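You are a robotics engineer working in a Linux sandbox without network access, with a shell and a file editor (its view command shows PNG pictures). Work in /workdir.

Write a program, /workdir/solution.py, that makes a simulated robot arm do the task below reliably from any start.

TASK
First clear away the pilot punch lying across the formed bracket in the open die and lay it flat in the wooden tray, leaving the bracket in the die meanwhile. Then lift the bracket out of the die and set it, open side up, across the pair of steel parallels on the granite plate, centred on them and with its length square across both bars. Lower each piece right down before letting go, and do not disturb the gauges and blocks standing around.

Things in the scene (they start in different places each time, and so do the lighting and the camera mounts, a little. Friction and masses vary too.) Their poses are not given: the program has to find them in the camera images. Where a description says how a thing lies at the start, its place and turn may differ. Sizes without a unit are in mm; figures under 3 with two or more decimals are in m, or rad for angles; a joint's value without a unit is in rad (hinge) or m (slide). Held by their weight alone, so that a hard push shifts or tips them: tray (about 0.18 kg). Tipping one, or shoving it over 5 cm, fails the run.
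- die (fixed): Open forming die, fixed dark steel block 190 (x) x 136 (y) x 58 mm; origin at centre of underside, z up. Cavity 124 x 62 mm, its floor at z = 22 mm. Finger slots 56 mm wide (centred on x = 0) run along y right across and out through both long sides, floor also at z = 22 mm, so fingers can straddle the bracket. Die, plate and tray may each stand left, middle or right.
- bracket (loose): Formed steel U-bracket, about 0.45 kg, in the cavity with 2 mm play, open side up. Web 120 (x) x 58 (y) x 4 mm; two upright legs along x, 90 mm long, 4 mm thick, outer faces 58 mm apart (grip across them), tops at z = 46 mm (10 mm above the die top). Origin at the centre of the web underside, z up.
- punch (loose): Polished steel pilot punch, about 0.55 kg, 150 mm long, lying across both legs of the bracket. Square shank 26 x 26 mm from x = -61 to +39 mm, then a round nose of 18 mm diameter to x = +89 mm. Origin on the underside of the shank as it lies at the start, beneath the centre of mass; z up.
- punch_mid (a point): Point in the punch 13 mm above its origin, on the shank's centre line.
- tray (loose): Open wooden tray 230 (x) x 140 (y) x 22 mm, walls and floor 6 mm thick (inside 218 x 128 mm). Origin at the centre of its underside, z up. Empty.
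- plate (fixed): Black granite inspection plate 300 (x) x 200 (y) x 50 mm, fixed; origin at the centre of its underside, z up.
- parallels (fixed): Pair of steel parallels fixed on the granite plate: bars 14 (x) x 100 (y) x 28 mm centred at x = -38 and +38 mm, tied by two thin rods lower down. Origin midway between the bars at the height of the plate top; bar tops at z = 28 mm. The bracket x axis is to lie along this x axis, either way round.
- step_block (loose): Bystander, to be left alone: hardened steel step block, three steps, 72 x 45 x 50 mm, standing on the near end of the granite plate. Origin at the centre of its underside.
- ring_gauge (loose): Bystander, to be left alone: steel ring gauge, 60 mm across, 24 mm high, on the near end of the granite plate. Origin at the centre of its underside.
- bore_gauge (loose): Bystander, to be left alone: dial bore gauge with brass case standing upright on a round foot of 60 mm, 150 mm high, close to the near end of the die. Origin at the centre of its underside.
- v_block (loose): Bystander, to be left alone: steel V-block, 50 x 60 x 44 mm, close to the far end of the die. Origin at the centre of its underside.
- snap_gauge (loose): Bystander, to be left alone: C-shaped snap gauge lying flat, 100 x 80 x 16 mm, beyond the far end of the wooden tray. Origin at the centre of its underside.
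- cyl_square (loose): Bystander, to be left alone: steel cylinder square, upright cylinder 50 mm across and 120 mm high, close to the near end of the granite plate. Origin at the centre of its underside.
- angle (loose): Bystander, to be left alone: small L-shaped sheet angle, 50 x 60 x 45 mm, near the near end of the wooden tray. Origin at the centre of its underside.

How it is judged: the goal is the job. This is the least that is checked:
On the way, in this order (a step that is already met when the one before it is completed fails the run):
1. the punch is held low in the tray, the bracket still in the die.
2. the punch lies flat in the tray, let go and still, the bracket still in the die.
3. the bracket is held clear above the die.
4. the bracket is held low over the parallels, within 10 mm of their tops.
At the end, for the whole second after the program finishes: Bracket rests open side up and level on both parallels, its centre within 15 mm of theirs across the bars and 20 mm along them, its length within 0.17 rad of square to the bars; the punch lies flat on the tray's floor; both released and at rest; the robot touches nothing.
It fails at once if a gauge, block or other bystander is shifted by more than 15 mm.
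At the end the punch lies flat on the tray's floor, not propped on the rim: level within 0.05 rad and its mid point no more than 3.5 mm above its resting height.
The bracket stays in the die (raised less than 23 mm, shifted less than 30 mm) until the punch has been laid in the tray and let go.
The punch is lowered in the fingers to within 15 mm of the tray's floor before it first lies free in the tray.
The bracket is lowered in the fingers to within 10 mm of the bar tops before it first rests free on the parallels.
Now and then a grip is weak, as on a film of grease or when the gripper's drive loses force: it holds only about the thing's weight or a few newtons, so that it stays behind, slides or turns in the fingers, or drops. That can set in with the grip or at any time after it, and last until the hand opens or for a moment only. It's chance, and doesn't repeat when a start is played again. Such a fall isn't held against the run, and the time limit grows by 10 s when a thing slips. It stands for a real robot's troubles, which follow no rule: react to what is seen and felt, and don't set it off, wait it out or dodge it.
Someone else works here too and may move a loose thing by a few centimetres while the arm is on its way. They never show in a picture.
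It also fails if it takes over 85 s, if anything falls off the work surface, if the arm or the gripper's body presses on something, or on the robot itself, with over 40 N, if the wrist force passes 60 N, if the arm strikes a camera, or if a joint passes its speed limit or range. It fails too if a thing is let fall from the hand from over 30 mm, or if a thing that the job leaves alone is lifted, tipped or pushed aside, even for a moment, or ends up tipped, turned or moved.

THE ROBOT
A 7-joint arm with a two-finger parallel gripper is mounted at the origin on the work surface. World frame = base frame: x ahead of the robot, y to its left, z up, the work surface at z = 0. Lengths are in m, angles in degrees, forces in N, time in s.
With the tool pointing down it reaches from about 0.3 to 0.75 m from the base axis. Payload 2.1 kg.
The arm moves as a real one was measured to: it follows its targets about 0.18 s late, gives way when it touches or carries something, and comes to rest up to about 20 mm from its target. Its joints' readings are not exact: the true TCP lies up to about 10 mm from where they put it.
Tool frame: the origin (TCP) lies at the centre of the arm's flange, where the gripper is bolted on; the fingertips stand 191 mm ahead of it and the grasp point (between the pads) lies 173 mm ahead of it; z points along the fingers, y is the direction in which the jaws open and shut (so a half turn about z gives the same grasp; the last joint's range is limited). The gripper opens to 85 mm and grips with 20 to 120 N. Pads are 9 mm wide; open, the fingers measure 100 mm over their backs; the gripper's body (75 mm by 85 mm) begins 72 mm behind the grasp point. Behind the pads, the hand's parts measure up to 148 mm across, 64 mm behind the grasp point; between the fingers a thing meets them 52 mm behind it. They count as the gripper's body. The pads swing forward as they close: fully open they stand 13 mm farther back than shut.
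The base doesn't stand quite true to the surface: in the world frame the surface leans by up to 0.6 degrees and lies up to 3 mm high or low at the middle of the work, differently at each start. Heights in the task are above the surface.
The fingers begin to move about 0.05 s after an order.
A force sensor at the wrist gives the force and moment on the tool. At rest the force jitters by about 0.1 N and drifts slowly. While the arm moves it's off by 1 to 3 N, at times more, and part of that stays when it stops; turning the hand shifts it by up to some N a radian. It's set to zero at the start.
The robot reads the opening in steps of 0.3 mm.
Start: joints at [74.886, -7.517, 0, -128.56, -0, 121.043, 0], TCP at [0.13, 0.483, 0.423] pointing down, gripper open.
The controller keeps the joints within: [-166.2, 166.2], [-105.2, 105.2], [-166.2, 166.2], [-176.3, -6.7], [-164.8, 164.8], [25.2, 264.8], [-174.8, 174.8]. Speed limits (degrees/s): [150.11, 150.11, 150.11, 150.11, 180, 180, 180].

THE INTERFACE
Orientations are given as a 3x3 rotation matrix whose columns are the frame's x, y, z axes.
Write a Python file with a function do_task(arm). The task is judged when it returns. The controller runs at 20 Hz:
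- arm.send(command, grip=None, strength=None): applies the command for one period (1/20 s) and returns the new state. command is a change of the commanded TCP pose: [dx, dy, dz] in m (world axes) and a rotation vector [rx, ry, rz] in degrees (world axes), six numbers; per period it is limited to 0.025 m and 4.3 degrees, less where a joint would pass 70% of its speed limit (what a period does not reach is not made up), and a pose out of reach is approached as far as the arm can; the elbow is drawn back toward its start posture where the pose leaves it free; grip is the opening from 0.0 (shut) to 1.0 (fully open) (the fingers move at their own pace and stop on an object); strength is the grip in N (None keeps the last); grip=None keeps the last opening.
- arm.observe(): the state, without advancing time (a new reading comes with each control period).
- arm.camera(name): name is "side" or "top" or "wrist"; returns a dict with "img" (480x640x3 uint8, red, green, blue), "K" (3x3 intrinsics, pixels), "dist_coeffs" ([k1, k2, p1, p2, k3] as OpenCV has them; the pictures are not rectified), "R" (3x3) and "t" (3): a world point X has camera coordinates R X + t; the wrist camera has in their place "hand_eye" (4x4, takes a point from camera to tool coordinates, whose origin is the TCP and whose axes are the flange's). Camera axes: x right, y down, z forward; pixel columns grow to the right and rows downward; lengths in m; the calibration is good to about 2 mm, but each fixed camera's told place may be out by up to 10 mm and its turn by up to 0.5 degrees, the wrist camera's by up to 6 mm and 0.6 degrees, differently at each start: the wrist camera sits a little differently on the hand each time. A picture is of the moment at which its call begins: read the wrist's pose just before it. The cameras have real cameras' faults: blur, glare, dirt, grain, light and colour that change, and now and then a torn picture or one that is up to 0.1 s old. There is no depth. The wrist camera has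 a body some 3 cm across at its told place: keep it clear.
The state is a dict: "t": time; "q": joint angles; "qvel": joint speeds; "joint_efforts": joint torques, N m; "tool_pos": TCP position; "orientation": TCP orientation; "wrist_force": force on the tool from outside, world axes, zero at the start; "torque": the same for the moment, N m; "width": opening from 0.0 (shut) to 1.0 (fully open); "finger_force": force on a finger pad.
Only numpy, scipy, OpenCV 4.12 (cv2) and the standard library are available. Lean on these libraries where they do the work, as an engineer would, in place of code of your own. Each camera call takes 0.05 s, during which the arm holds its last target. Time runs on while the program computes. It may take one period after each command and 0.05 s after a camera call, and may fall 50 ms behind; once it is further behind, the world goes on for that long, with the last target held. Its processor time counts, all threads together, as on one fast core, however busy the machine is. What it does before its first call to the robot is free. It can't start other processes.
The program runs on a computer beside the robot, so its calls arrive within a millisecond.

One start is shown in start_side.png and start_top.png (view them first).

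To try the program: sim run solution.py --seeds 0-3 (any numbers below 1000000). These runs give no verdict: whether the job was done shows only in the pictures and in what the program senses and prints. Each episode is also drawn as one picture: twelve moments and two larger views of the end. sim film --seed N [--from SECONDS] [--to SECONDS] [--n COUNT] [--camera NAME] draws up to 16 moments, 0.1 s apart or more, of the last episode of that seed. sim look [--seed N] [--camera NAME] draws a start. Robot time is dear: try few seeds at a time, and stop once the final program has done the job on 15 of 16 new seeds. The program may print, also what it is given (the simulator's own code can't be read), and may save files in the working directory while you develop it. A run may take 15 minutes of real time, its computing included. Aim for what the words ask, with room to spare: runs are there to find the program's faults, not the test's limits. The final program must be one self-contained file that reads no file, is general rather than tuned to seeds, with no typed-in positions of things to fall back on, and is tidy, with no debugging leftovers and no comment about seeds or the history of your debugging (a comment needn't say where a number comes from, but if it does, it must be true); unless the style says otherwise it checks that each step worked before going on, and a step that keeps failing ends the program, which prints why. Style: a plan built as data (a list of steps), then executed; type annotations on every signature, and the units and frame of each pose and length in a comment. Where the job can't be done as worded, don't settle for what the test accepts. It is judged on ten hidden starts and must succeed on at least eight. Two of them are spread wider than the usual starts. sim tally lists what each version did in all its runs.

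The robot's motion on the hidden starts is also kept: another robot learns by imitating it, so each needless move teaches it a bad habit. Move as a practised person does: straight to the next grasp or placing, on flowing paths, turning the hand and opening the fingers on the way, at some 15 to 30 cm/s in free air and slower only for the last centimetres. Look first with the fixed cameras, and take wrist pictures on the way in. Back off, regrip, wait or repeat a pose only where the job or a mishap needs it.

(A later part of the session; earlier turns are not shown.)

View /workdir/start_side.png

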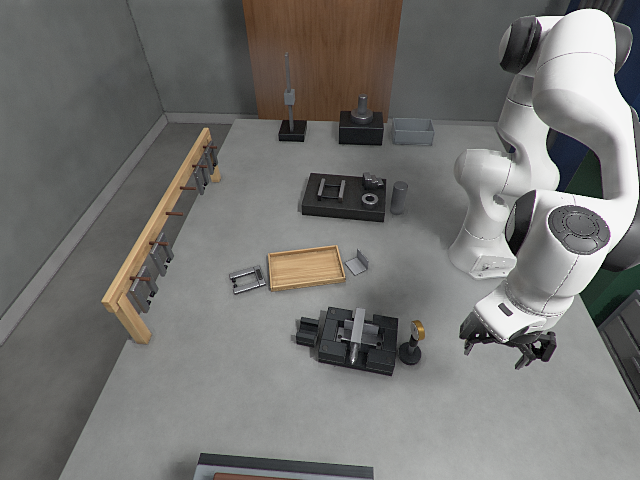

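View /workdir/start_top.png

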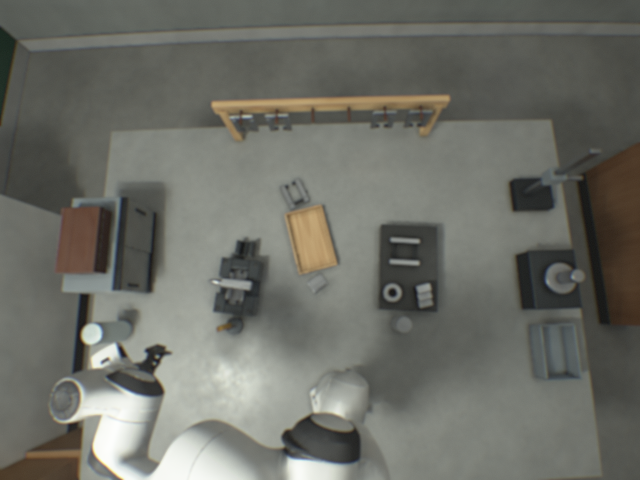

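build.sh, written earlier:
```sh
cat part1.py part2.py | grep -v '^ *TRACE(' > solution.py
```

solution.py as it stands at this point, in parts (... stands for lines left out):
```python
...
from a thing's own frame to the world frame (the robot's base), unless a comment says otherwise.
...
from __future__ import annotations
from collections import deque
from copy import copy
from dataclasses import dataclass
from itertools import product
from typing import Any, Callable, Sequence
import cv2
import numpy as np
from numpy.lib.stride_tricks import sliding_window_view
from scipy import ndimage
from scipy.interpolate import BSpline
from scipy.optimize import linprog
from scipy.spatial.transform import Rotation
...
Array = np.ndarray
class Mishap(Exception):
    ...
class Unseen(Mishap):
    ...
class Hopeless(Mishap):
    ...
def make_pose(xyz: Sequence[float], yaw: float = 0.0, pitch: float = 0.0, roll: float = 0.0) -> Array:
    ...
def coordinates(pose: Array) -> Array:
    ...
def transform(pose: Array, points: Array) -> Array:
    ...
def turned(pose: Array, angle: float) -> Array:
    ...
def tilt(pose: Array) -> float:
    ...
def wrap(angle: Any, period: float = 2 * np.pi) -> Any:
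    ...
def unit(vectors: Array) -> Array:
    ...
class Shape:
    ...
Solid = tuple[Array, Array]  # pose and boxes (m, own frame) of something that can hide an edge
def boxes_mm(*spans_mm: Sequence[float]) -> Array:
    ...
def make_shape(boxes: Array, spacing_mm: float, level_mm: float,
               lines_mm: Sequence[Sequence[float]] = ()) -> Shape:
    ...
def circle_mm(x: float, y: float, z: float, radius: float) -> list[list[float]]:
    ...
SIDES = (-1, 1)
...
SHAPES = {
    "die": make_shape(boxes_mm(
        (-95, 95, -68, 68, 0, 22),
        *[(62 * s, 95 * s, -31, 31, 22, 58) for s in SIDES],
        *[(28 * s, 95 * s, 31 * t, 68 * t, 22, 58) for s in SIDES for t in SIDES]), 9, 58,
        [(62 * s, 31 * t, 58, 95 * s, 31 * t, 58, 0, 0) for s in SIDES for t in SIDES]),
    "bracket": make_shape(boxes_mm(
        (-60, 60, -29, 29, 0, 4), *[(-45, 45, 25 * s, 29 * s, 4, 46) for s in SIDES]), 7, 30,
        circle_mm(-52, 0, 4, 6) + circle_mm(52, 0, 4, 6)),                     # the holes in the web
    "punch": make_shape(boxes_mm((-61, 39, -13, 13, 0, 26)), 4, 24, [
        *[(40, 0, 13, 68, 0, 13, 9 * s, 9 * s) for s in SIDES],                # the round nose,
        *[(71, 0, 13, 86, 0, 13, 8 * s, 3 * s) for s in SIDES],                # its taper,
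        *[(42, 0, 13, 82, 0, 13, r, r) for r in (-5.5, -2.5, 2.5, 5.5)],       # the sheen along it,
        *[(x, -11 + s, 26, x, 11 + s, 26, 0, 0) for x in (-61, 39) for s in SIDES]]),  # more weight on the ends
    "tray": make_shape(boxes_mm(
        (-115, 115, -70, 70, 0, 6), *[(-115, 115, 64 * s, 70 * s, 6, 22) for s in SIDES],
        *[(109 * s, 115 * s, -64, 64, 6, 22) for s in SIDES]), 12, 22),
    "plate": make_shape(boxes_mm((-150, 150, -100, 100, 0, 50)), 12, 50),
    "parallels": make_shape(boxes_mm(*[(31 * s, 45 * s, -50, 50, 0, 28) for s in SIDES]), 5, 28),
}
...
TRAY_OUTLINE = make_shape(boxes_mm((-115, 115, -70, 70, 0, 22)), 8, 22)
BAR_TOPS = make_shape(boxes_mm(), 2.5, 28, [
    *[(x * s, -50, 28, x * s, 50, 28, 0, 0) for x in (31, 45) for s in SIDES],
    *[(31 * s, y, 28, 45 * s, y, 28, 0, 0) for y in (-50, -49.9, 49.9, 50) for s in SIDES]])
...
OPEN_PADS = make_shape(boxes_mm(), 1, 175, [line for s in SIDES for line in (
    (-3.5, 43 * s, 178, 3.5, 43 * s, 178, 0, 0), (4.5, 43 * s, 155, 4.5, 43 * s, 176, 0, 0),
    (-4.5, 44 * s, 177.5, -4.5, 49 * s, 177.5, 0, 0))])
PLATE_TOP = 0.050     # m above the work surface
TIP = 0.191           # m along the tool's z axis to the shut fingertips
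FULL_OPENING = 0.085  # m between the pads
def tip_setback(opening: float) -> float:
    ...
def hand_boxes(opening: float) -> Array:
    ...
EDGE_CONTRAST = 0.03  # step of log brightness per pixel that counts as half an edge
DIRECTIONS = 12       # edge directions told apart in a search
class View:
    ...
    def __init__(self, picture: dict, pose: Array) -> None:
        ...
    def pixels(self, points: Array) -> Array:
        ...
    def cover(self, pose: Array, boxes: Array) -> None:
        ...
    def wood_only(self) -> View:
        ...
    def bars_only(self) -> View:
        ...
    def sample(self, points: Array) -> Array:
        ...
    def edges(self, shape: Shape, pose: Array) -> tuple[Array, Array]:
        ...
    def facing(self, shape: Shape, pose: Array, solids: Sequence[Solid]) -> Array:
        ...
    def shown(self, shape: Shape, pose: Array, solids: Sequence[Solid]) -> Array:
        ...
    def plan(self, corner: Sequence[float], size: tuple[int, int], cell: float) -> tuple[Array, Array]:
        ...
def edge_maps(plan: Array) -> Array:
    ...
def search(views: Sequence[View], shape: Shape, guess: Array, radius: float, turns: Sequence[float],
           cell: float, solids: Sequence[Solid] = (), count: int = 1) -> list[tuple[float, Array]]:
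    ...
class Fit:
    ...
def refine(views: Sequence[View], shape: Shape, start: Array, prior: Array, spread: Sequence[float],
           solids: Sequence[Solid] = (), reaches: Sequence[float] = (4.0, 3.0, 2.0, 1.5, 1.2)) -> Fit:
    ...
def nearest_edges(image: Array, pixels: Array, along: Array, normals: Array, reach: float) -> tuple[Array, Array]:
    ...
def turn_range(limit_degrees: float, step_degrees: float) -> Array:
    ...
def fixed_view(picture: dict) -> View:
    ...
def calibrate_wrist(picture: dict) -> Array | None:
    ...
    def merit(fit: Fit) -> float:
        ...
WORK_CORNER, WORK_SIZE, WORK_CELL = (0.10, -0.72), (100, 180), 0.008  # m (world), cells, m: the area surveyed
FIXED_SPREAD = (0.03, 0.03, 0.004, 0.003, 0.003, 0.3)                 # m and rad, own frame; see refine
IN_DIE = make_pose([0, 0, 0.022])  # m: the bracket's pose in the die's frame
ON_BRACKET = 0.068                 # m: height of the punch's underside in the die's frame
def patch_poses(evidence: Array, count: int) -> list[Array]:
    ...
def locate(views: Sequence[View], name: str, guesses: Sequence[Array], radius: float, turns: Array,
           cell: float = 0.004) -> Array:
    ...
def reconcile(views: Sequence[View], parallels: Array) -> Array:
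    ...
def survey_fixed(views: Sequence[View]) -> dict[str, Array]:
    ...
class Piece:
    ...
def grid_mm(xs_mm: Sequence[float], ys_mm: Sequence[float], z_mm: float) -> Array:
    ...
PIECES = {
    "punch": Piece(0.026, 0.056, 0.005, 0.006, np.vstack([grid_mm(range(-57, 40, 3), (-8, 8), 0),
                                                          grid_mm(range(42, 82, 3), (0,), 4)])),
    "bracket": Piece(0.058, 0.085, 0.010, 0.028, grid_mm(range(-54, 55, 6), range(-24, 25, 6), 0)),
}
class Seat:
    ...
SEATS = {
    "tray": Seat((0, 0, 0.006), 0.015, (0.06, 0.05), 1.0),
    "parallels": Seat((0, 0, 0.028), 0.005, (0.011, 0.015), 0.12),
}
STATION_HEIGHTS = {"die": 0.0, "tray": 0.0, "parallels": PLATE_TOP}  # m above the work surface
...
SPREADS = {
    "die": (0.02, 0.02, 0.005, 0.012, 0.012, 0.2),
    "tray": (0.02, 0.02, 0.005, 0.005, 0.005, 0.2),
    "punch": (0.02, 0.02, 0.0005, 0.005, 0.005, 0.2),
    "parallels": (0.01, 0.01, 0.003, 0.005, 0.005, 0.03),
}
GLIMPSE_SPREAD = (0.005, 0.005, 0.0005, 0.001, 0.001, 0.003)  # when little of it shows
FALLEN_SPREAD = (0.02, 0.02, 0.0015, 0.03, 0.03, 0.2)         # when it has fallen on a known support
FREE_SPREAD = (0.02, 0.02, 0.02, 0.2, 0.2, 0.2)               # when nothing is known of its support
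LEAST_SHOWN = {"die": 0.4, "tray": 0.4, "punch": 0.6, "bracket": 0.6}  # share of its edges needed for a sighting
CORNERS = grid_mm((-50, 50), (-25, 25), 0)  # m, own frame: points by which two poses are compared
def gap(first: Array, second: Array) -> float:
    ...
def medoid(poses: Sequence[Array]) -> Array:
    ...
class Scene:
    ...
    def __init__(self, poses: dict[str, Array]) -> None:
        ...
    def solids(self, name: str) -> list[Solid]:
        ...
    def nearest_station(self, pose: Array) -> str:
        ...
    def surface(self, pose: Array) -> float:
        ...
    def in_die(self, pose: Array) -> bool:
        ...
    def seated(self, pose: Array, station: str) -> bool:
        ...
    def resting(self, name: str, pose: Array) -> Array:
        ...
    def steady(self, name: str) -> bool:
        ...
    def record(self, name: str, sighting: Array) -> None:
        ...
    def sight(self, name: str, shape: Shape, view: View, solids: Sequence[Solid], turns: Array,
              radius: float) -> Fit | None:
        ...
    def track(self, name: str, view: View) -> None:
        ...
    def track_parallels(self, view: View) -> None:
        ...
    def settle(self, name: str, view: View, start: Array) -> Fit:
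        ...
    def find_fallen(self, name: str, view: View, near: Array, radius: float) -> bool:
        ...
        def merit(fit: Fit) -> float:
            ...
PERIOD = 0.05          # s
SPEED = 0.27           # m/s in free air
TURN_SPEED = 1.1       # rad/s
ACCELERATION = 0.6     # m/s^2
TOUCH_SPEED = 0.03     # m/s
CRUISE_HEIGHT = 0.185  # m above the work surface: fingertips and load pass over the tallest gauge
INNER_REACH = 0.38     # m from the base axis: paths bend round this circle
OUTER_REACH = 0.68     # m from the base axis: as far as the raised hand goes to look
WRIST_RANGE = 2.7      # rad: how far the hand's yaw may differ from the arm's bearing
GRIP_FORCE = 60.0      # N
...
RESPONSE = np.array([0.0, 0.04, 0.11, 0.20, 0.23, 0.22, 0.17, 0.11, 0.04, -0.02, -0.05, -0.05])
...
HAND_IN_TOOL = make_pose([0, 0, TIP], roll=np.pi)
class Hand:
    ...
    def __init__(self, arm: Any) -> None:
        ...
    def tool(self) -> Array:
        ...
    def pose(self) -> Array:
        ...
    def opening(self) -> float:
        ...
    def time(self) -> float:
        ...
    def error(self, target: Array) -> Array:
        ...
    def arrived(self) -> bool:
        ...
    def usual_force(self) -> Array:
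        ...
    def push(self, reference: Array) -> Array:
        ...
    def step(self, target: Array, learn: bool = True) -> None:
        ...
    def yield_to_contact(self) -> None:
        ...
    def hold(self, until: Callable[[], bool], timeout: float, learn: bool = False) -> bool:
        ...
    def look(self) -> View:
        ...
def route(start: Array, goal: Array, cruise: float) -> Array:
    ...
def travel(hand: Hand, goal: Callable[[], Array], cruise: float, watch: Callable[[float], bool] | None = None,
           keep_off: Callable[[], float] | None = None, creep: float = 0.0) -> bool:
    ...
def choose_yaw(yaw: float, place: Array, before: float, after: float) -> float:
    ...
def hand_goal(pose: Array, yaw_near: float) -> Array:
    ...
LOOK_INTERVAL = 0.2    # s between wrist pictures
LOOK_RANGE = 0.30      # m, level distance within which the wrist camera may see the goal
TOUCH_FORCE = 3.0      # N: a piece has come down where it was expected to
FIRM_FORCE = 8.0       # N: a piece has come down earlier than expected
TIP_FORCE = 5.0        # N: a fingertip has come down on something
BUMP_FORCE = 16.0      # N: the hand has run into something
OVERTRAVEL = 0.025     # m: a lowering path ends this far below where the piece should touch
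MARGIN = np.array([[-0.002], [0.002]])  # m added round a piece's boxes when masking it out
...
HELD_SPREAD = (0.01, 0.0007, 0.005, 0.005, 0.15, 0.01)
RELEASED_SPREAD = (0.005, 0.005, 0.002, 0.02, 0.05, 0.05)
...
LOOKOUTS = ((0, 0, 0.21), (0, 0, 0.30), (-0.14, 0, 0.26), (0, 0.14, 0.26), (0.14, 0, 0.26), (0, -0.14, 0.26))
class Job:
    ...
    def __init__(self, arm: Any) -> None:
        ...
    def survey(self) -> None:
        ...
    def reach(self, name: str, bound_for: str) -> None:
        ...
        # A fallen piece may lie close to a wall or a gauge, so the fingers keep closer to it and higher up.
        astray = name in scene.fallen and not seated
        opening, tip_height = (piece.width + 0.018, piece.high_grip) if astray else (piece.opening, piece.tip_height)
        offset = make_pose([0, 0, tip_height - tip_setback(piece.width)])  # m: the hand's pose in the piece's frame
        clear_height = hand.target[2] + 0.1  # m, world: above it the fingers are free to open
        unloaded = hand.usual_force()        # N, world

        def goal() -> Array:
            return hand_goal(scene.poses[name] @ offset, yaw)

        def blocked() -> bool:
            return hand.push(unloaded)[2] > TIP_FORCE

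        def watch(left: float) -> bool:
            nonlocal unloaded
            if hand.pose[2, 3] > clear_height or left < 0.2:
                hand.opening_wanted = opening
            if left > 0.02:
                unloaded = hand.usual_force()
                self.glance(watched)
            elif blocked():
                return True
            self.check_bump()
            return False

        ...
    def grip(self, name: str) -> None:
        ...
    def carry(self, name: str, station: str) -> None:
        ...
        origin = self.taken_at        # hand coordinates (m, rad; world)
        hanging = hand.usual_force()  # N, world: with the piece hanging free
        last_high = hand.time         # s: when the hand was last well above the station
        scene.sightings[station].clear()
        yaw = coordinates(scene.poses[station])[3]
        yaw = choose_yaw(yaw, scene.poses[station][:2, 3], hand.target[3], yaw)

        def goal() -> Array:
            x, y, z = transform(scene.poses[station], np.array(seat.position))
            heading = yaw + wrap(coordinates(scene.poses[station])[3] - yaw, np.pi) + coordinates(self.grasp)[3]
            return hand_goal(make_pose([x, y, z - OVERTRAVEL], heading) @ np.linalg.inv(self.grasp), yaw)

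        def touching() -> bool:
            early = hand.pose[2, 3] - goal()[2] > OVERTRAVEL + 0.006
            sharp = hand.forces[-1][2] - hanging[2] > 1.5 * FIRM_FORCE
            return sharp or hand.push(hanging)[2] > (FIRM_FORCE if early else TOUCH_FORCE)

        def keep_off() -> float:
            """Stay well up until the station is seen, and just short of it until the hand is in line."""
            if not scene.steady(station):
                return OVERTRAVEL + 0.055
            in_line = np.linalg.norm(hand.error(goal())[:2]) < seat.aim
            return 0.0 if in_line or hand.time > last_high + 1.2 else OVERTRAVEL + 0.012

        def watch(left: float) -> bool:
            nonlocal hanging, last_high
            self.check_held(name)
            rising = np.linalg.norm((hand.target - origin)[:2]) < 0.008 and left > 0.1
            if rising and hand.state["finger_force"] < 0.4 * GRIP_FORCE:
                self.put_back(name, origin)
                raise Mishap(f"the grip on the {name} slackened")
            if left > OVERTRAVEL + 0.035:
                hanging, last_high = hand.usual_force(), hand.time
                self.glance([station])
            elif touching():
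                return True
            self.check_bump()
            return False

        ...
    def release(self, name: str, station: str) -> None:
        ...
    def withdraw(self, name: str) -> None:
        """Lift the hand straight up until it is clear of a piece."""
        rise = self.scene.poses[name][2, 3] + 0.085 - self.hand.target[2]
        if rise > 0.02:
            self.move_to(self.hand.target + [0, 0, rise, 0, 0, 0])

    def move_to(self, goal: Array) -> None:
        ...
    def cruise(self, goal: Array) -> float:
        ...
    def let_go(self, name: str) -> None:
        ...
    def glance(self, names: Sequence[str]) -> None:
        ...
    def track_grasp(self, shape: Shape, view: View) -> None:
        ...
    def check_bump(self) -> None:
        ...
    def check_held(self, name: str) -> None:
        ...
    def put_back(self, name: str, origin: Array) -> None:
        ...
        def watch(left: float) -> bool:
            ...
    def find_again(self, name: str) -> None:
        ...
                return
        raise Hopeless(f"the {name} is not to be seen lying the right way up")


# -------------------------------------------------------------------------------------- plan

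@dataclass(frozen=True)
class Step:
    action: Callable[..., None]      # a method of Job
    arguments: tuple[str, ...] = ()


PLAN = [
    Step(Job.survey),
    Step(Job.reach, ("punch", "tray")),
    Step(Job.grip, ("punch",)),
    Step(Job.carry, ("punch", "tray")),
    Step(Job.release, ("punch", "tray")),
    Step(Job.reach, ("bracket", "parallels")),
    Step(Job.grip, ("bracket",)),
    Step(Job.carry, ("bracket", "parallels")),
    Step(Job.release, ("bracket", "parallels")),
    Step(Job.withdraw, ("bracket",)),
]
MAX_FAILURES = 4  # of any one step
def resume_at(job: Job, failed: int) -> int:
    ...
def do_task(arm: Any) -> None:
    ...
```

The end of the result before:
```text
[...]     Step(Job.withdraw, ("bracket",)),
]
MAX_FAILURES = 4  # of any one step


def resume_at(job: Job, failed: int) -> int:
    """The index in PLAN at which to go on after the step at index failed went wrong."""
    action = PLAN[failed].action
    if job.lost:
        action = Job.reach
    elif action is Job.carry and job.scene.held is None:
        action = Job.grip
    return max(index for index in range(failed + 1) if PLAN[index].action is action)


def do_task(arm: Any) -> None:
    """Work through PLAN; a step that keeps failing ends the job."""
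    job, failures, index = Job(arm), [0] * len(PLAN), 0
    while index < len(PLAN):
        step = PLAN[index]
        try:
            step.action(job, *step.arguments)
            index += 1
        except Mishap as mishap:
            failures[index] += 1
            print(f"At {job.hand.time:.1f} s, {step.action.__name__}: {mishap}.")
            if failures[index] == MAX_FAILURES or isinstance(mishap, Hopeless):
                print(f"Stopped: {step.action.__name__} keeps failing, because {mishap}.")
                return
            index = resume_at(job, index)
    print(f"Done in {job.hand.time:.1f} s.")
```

```bash
cd /workdir && python3 - <<'E'
s=open('part2.py').read()
def R(a,b):
    global s
    assert s.count(a)==1,(s.count(a),a)
    s=s.replace(a,b)
R('''        def goal() -> Array:
            return hand_goal(scene''','''        def goal() -> Array:
            """Hand coordinates (m, rad; world) for the grip."""
            return hand_goal(scene''')
R('''        def blocked() -> bool:
''','''        def blocked() -> bool:
            """Whether a fingertip has come down on something."""
''')
R('''            nonlocal unloaded
''','''            """Open the fingers, look and feel, with left (m) of the path to go."""
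            nonlocal unloaded
''')
R('''        def goal() -> Array:
            x, y, z =''','''        def goal() -> Array:
            """Hand coordinates (m, rad; world) that would put the piece OVERTRAVEL below its seat."""
            x, y, z =''')
R('''        def touching() -> bool:
''','''        def touching() -> bool:
            """Whether the station has begun to take the piece's weight."""
''')
R('''            """Stay well up until the station is seen, and just short of it until the hand is in line."""''',
'''            """Path length (m) to stay short by: much until the station is seen, a little until in line with it."""''')
R('''            nonlocal hanging, last_high
''','''            """Mind the grip, look and feel, with left (m) of the path to go."""
            nonlocal hanging, last_high
''')
R('''        def watch(left: float) -> bool:
            self.check_held(name)
            self.check_bump()''','''        def watch(left: float) -> bool:
            """Mind the grip and feel for obstacles, whatever path is left (m)."""
            self.check_held(name)
            self.check_bump()''')
R('''        rise = self.scene.poses[name][2, 3] + 0.085 - self.hand.target[2]
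        if rise > 0.02:
            self.move_to(self.hand.target + [0, 0, rise, 0, 0, 0])
''','''        hand, clear_height = self.hand, self.scene.poses[name][2, 3] + 0.06  # m, world
        if hand.target[2] < clear_height:
            self.move_to(np.r_[hand.target[:2], clear_height + 0.025, hand.target[3:]])
            if not hand.hold(lambda: hand.pose[2, 3] > clear_height, 0.5, learn=True):
                raise Mishap(f"the hand did not rise clear of the {name}")
''')
R('''class Step:
''','''class Step:
    """One line of the plan."""
''')
open('part2.py','w').write(s)
E
bash build.sh; awk 'length>120{print FILENAME":"NR": "length}' solution.py; md5sum solution.py; sim run solution.py --seeds 40-43
```

```text
51a328c61991b0d2e75d8c5250fb3dc4  solution.py
seed 40: ran (20.62 s, 0.12 s of it while the program computed)
  peaks (forces smoothed over 0.04 s; joint_speed as a share of its limit): {'wrist_N': 13.69, 'joint_speed': 0.43}
  printed:
    Done in 19.3 s.
seed 41: ran (20.28 s, 0.13 s of it while the program computed)
  peaks (forces smoothed over 0.04 s; joint_speed as a share of its limit): {'wrist_N': 11.75, 'joint_speed': 0.36}
  printed:
    Done in 19.0 s.
seed 42: ran (19.53 s, 0.13 s of it while the program computed)
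  peaks (forces smoothed over 0.04 s; joint_speed as a share of its limit): {'wrist_N': 9.79, 'joint_speed': 0.41}
  printed:
    Done in 18.2 s.
seed 43: ran (21.14 s, 0.14 s of it while the program computed)
  peaks (forces smoothed over 0.04 s; joint_speed as a share of its limit): {'wrist_N': 15.73, 'joint_speed': 0.4}
  printed:
    Done in 19.8 s.
seed 40 drawn, picture: /workdir/pics/film_107_40.png
seed 41 drawn, picture: /workdir/pics/film_107_41.png
seed 42 drawn, picture: /workdir/pics/film_107_42.png
seed 43 drawn, picture: /workdir/pics/film_107_43.png
4 run
```

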